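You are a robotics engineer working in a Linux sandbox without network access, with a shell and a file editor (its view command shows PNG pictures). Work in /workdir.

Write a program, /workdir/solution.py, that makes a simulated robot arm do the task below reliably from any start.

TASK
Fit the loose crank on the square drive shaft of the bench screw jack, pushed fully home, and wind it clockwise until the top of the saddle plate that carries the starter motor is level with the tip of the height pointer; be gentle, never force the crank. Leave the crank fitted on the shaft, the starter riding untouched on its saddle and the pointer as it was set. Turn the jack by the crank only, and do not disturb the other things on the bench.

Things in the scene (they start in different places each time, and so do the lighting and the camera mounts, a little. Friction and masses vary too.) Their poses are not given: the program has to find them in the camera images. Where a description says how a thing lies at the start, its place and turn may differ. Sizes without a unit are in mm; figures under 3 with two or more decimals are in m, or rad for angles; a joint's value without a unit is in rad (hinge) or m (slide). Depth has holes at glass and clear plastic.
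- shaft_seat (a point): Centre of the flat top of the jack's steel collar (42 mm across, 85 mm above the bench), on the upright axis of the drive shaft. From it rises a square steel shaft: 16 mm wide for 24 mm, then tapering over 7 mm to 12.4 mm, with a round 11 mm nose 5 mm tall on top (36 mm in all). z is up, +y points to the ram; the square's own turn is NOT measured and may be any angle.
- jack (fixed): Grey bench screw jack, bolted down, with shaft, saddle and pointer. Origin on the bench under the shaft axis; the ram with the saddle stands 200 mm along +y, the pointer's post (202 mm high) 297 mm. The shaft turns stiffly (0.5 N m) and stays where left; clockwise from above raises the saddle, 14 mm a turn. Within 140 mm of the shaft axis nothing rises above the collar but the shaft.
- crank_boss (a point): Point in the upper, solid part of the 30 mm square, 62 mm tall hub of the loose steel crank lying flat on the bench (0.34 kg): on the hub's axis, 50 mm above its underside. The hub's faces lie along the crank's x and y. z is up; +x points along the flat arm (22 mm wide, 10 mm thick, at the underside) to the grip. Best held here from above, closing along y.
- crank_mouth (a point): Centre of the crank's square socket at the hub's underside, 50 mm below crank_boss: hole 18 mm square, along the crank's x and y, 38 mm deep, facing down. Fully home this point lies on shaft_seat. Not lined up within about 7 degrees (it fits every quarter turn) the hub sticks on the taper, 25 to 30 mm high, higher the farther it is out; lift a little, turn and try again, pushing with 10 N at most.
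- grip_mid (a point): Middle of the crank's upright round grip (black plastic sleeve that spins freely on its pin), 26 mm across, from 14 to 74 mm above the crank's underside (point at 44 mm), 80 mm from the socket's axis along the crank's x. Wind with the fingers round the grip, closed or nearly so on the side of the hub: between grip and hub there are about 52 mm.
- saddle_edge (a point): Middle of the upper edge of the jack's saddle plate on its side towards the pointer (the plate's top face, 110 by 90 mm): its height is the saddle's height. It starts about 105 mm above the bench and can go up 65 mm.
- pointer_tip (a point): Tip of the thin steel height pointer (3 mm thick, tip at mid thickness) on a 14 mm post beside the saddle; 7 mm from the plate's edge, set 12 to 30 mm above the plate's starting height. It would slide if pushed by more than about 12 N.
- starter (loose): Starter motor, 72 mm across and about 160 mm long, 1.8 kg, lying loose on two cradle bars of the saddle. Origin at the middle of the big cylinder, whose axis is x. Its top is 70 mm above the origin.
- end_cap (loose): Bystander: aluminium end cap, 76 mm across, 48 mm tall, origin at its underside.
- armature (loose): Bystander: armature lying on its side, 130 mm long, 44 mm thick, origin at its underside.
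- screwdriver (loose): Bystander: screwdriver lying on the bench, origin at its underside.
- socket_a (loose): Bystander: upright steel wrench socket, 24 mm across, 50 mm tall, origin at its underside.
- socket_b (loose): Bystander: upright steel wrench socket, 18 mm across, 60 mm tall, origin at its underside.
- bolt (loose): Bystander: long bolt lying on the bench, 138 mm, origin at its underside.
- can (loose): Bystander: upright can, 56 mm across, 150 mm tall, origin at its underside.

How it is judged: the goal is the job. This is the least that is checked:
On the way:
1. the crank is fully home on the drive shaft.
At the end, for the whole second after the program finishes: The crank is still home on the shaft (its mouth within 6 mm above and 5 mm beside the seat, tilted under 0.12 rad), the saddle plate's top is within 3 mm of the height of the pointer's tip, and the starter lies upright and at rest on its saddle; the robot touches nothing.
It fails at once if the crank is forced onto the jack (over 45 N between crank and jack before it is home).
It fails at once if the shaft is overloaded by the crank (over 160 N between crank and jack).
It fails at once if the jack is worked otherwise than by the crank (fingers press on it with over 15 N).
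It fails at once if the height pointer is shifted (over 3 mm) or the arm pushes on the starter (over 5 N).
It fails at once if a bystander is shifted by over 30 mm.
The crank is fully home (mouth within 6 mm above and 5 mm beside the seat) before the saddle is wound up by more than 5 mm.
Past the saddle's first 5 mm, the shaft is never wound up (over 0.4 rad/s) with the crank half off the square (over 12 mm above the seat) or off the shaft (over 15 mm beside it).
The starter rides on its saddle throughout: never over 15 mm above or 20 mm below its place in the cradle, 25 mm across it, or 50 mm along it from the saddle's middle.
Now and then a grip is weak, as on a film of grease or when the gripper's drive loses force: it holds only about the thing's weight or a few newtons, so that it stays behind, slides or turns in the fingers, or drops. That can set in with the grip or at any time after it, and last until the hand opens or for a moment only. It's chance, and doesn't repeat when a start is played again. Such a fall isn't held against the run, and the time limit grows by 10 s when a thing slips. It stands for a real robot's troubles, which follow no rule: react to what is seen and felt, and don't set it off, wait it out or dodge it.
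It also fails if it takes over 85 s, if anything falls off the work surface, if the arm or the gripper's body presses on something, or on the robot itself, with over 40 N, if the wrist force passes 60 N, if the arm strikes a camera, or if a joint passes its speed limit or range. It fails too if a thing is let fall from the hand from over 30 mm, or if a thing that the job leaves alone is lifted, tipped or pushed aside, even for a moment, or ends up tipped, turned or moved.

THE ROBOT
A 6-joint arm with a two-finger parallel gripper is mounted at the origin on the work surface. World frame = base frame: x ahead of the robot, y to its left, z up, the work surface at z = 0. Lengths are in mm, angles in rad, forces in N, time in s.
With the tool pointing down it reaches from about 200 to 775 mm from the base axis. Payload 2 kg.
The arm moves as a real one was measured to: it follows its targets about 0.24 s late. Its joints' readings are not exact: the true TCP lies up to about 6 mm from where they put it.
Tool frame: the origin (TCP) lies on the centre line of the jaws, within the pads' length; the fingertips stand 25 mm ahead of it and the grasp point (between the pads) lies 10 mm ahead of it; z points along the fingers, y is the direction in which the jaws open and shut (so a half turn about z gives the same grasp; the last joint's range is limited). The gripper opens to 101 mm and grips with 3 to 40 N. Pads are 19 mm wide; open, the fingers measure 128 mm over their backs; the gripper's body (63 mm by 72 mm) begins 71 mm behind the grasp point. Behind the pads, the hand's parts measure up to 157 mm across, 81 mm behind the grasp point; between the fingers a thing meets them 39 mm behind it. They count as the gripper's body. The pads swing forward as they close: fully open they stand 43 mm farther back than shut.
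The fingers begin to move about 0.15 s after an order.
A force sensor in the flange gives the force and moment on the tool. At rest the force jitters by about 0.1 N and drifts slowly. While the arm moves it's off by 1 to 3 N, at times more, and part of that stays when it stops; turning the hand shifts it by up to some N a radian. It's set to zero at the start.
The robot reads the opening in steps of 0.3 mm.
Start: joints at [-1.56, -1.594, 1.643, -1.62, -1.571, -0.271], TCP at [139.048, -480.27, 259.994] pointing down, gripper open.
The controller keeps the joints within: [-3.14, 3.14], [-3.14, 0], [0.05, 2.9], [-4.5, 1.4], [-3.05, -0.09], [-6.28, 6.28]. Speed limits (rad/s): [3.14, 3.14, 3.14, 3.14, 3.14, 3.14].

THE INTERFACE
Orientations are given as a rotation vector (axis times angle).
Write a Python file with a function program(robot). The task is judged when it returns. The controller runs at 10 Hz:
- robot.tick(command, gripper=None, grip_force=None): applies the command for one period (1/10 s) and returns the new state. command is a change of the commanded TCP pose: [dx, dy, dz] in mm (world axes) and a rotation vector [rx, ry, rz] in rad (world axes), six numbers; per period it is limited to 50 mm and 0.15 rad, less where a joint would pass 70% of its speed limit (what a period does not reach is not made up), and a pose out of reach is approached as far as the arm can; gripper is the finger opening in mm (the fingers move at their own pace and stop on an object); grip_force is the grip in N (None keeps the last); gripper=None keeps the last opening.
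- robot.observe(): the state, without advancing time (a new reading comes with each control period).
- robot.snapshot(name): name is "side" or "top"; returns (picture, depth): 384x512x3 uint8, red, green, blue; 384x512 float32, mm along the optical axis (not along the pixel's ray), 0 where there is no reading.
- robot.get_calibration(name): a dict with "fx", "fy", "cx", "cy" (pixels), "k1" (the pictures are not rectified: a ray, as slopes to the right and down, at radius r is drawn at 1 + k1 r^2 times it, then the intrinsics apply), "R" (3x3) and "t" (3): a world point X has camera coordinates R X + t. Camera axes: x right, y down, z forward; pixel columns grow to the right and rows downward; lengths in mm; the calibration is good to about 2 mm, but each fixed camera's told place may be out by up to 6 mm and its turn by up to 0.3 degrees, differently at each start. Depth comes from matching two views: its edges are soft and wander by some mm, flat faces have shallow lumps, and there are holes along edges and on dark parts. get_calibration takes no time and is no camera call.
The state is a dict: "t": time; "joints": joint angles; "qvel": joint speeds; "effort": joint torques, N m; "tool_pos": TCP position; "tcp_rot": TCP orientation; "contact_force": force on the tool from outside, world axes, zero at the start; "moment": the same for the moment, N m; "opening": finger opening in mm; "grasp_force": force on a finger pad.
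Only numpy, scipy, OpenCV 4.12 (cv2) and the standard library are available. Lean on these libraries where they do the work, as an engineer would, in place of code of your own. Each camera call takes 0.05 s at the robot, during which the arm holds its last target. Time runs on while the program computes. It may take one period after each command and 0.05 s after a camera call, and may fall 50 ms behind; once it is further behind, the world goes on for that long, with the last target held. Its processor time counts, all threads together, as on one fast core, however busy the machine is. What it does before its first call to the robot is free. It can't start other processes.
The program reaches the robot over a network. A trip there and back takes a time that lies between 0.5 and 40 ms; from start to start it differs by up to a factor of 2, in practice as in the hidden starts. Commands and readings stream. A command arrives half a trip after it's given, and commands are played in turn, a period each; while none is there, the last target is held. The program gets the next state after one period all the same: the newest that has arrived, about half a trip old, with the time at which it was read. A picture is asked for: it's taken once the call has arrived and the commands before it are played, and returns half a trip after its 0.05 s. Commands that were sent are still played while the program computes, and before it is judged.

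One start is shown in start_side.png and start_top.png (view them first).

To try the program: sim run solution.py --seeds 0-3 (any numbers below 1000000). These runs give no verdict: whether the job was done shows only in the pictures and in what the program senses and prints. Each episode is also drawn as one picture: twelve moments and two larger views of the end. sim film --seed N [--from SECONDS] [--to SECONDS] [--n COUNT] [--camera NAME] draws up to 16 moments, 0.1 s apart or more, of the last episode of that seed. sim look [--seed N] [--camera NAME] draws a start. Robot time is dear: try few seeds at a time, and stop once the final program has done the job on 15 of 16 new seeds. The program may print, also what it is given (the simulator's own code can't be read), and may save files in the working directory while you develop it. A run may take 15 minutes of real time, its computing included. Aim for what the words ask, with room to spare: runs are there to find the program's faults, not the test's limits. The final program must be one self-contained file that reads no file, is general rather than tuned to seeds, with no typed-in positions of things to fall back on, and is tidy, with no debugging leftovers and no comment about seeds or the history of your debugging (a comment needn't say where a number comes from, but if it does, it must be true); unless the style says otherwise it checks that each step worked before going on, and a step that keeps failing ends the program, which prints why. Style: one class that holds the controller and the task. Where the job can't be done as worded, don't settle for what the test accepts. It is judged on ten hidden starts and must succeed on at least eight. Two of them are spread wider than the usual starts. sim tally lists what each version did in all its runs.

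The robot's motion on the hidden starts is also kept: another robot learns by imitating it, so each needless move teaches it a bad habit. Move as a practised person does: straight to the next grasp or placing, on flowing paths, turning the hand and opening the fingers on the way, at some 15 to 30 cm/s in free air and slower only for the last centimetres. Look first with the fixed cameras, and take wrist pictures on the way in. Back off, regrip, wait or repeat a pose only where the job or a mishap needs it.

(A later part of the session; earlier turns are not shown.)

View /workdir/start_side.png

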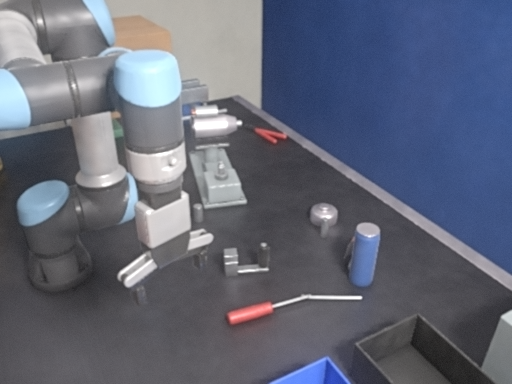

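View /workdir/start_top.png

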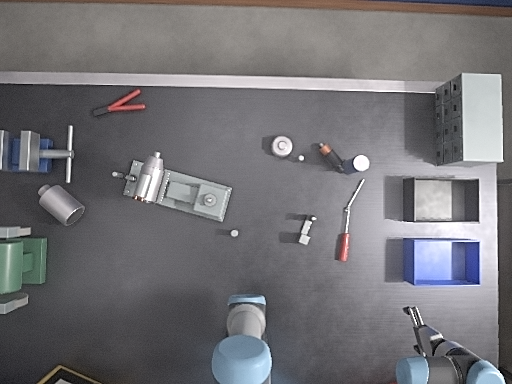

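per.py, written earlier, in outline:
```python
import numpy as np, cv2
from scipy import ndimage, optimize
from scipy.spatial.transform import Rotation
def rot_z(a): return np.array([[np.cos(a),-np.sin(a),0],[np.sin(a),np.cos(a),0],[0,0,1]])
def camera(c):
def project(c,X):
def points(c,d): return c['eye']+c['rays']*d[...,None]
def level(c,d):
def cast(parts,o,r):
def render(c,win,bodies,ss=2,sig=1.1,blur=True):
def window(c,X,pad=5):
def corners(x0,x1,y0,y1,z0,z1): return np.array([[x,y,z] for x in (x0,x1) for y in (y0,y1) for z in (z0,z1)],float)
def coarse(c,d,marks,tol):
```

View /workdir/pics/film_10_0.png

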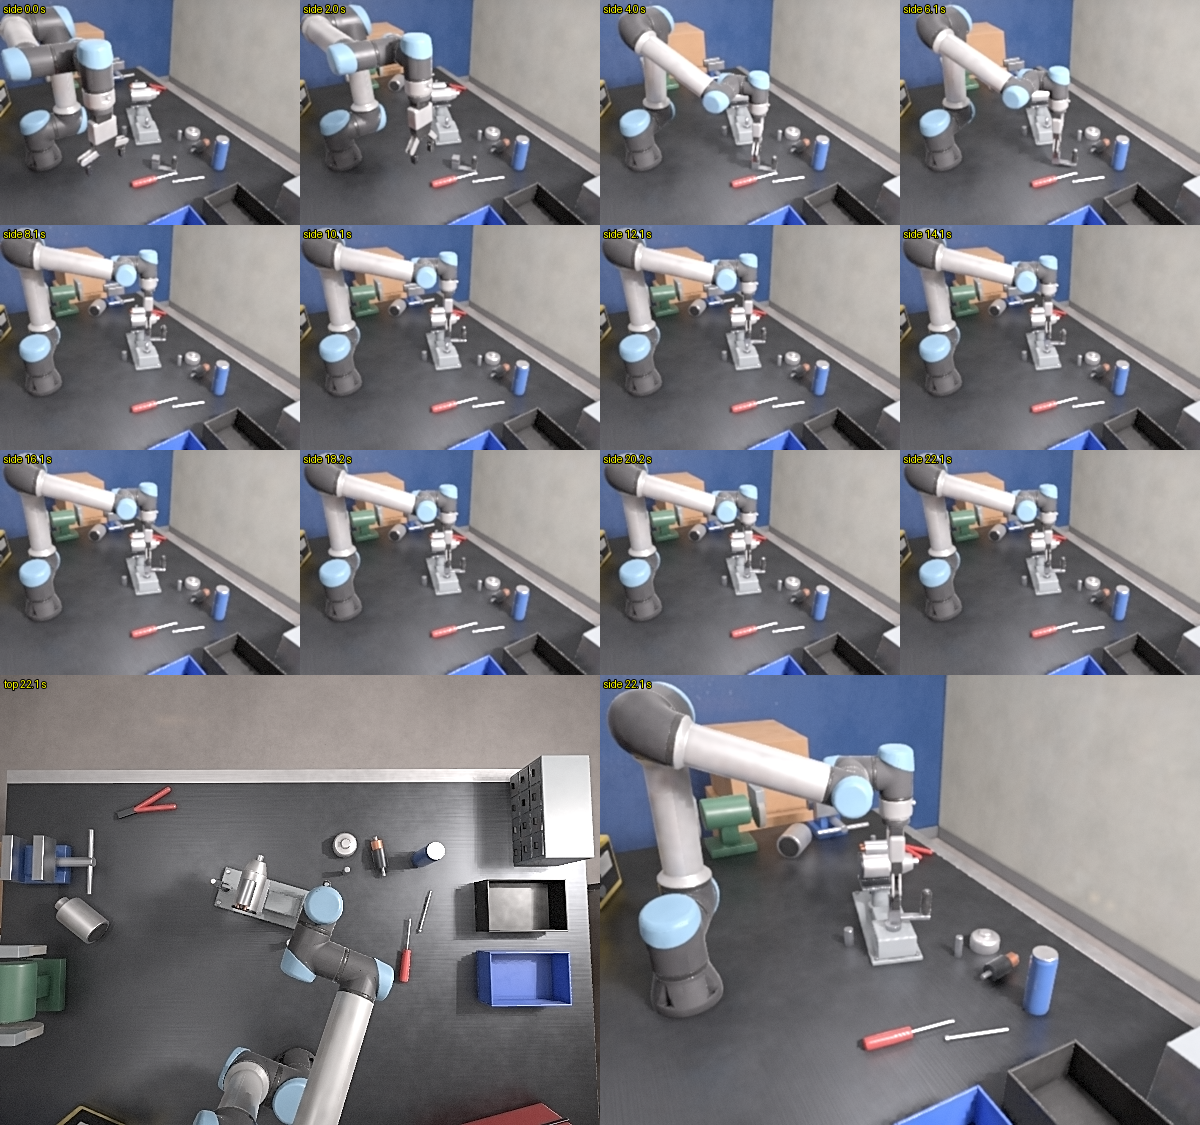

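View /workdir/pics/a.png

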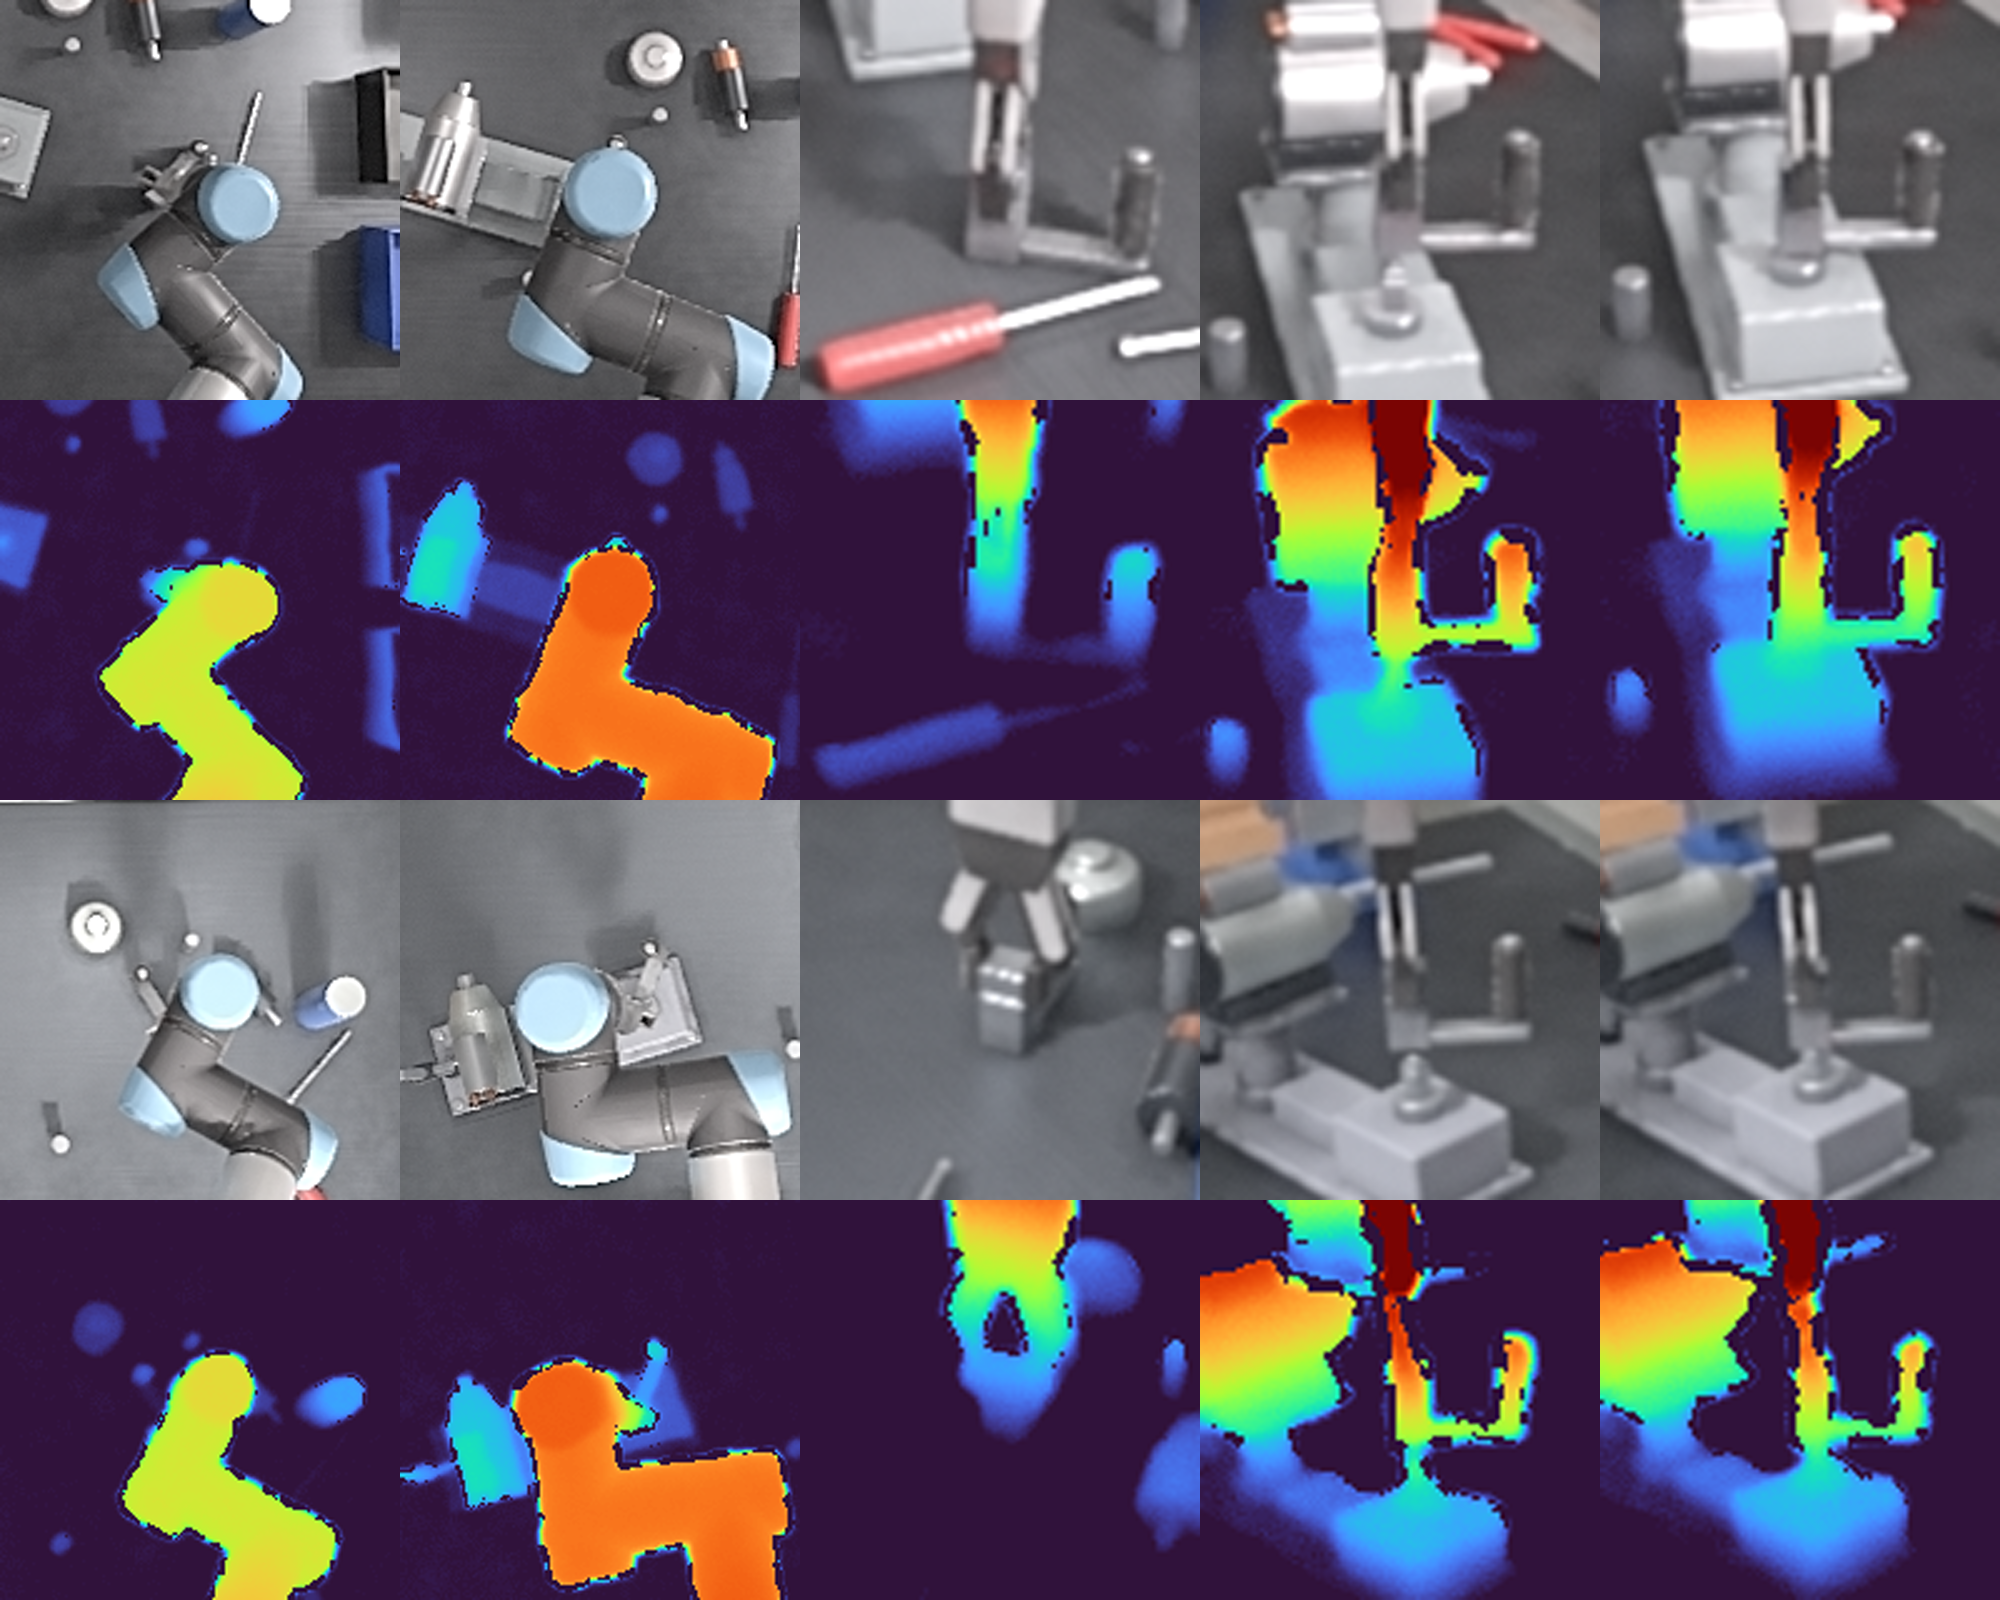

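```bash
cd /workdir; cat > a7.py <<'E'
from per import *
import pickle
np.set_printoptions(linewidth=220,precision=2,suppress=True)
from scipy.interpolate import griddata
ims=[]
for t in ('-8.2','12.0'):
    d=pickle.load(open(f'data/e1_{t}.pkl','rb'))
    C={n:camera(d['cal'][n]) for n in d['cal']}
    for n in C: level(C[n],np.nanmean(d['pics']['start',n][1],0))
    for key in ('grasp','hover'):
        I,D,st=d['pics'][key,'top'];c=C['top'];dd=np.nanmean(D,0)
        R=rot_z(st['joints'][0]);p=st['tool_pos'];print(st['joints'])
        P=((points(c,dd)-p)@R).reshape(-1,3);P=P[(P[:,2]>300)&(np.hypot(P[:,0],P[:,1])<130)]
        xs=np.arange(-90,50,4.)
        if key=='hover':
          print(xs.astype(int));print(np.nan_to_num(griddata(P[:,:2],P[:,2],(xs,0*xs))).astype(int));print(np.nan_to_num(griddata(P[:,:2],P[:,2],(0*xs,xs))).astype(int))
        def wm(x): return [('cyl',0,0,x[3],230,x[4]),('cyl',0,0,x[5],300,385),('rod',0,x[6],x[7],-110,0)]
        win=window(c,corners(-45,45,-45,45,340,385)@R.T+p)
        L=(c['eye']+c['rays'][win]*((p[2]+370-c['eye'][2])/c['rays'][win][...,2:])-p)@R
        m=np.isfinite(dd[win])&(np.hypot(L[...,0],L[...,1])<52)
        g=lambda x:(render(c,win,[(wm(x),p+x[:3],R)],3)-dd[win])
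        x,e=gn(lambda x:g(x)[m],[0,0,0,39,378,34,330,38],np.ones(8),25,3);print(x,e)
    for key in (('start','side'),('grasp','side'),('hover','side')):
        I,D,st=d['pics'][key];c=C['side'];dd=np.nanmean(D,0)
        M=Rotation.from_rotvec(st['tcp_rot']).as_matrix();R=rot_z(np.arctan2(M[1,0],M[0,0]))
        P=((points(c,dd)-st['tool_pos'])@R);ok=(abs(P[...,:2]).max(-1)<100)&(P[...,2]>-130)&(P[...,2]<400)
        im=np.zeros((1070,810,3),np.uint8);im[::40]=(0,0,90);im[:,::40]=(0,0,90);im[800]=im[:,200]=im[:,600]=(0,0,255)
        for q,col in zip(P[ok],I[ok]):
            for k in (0,1): cv2.circle(im,(int(200+400*k+2*q[k]),int(800-2*q[2])),1,col[::-1].tolist(),-1)
        if key[0]=='hover': ims.append(im)
cv2.imwrite('pics/a.png',np.hstack(ims))
E
python3 -W ignore a7.py
```

View /workdir/pics/a.png

```text
[-0.85 -1.41  2.   -2.16 -1.57 -0.14]
[      4.61       6.22 -204559.71      36.97  204927.33      25.38  204869.99      40.48] 19.384814028151492
[-0.39 -1.55  1.78 -1.8  -1.57  0.01]
[-90 -86 -82 -78 -74 -70 -66 -62 -58 -54 -50 -46 -42 -38 -34 -30 -26 -22 -18 -14 -10  -6  -2   2   6  10  14  18  22  26  30  34  38  42  46]
[347 348 348 348 349 349 349 348 348 349 349 349 349 353 359 365 368 368 369 368 368 367 367 367 368 369 368 367 368 367 366 358 338   0   0]
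[  0   0   0   0   0   0   0   0   0 306 311 317 323 324 333 358 368 368 368 368 368 367 368 368 368 367 367 368 368 368 366 359 309   0   0]
[    2.28     1.57 -1243.56    36.91  1611.46    26.4   1555.24    38.52] 27.53666156731571
[-0.53 -1.2   1.72 -2.09 -1.57  2.09]
[   -4.54     7.71 -5563.81    36.02  5932.13    24.66  5873.64    40.  ] 29.213272068066274
[ 0.12 -1.54  1.78 -1.8  -1.57  3.66]
[-90 -86 -82 -78 -74 -70 -66 -62 -58 -54 -50 -46 -42 -38 -34 -30 -26 -22 -18 -14 -10  -6  -2   2   6  10  14  18  22  26  30  34  38  42  46]
[348 348 348 348 347 348 348 350 350 348 350 349 358 367 368 367 367 367 367 367 368 367 367 367 367 367 368 368 365 359 339 308   0   0   0]
[  0   0   0   0   0   0   0   0   0   0   0   0 332 340 338 363 366 367 367 366 366 366 366 367 368 368 369 367 367 368 365 359 350 339 325]
[ -4.23   3.86   7.94  39.03 358.41  18.35 301.55  38.73] 74.78389177434897
```

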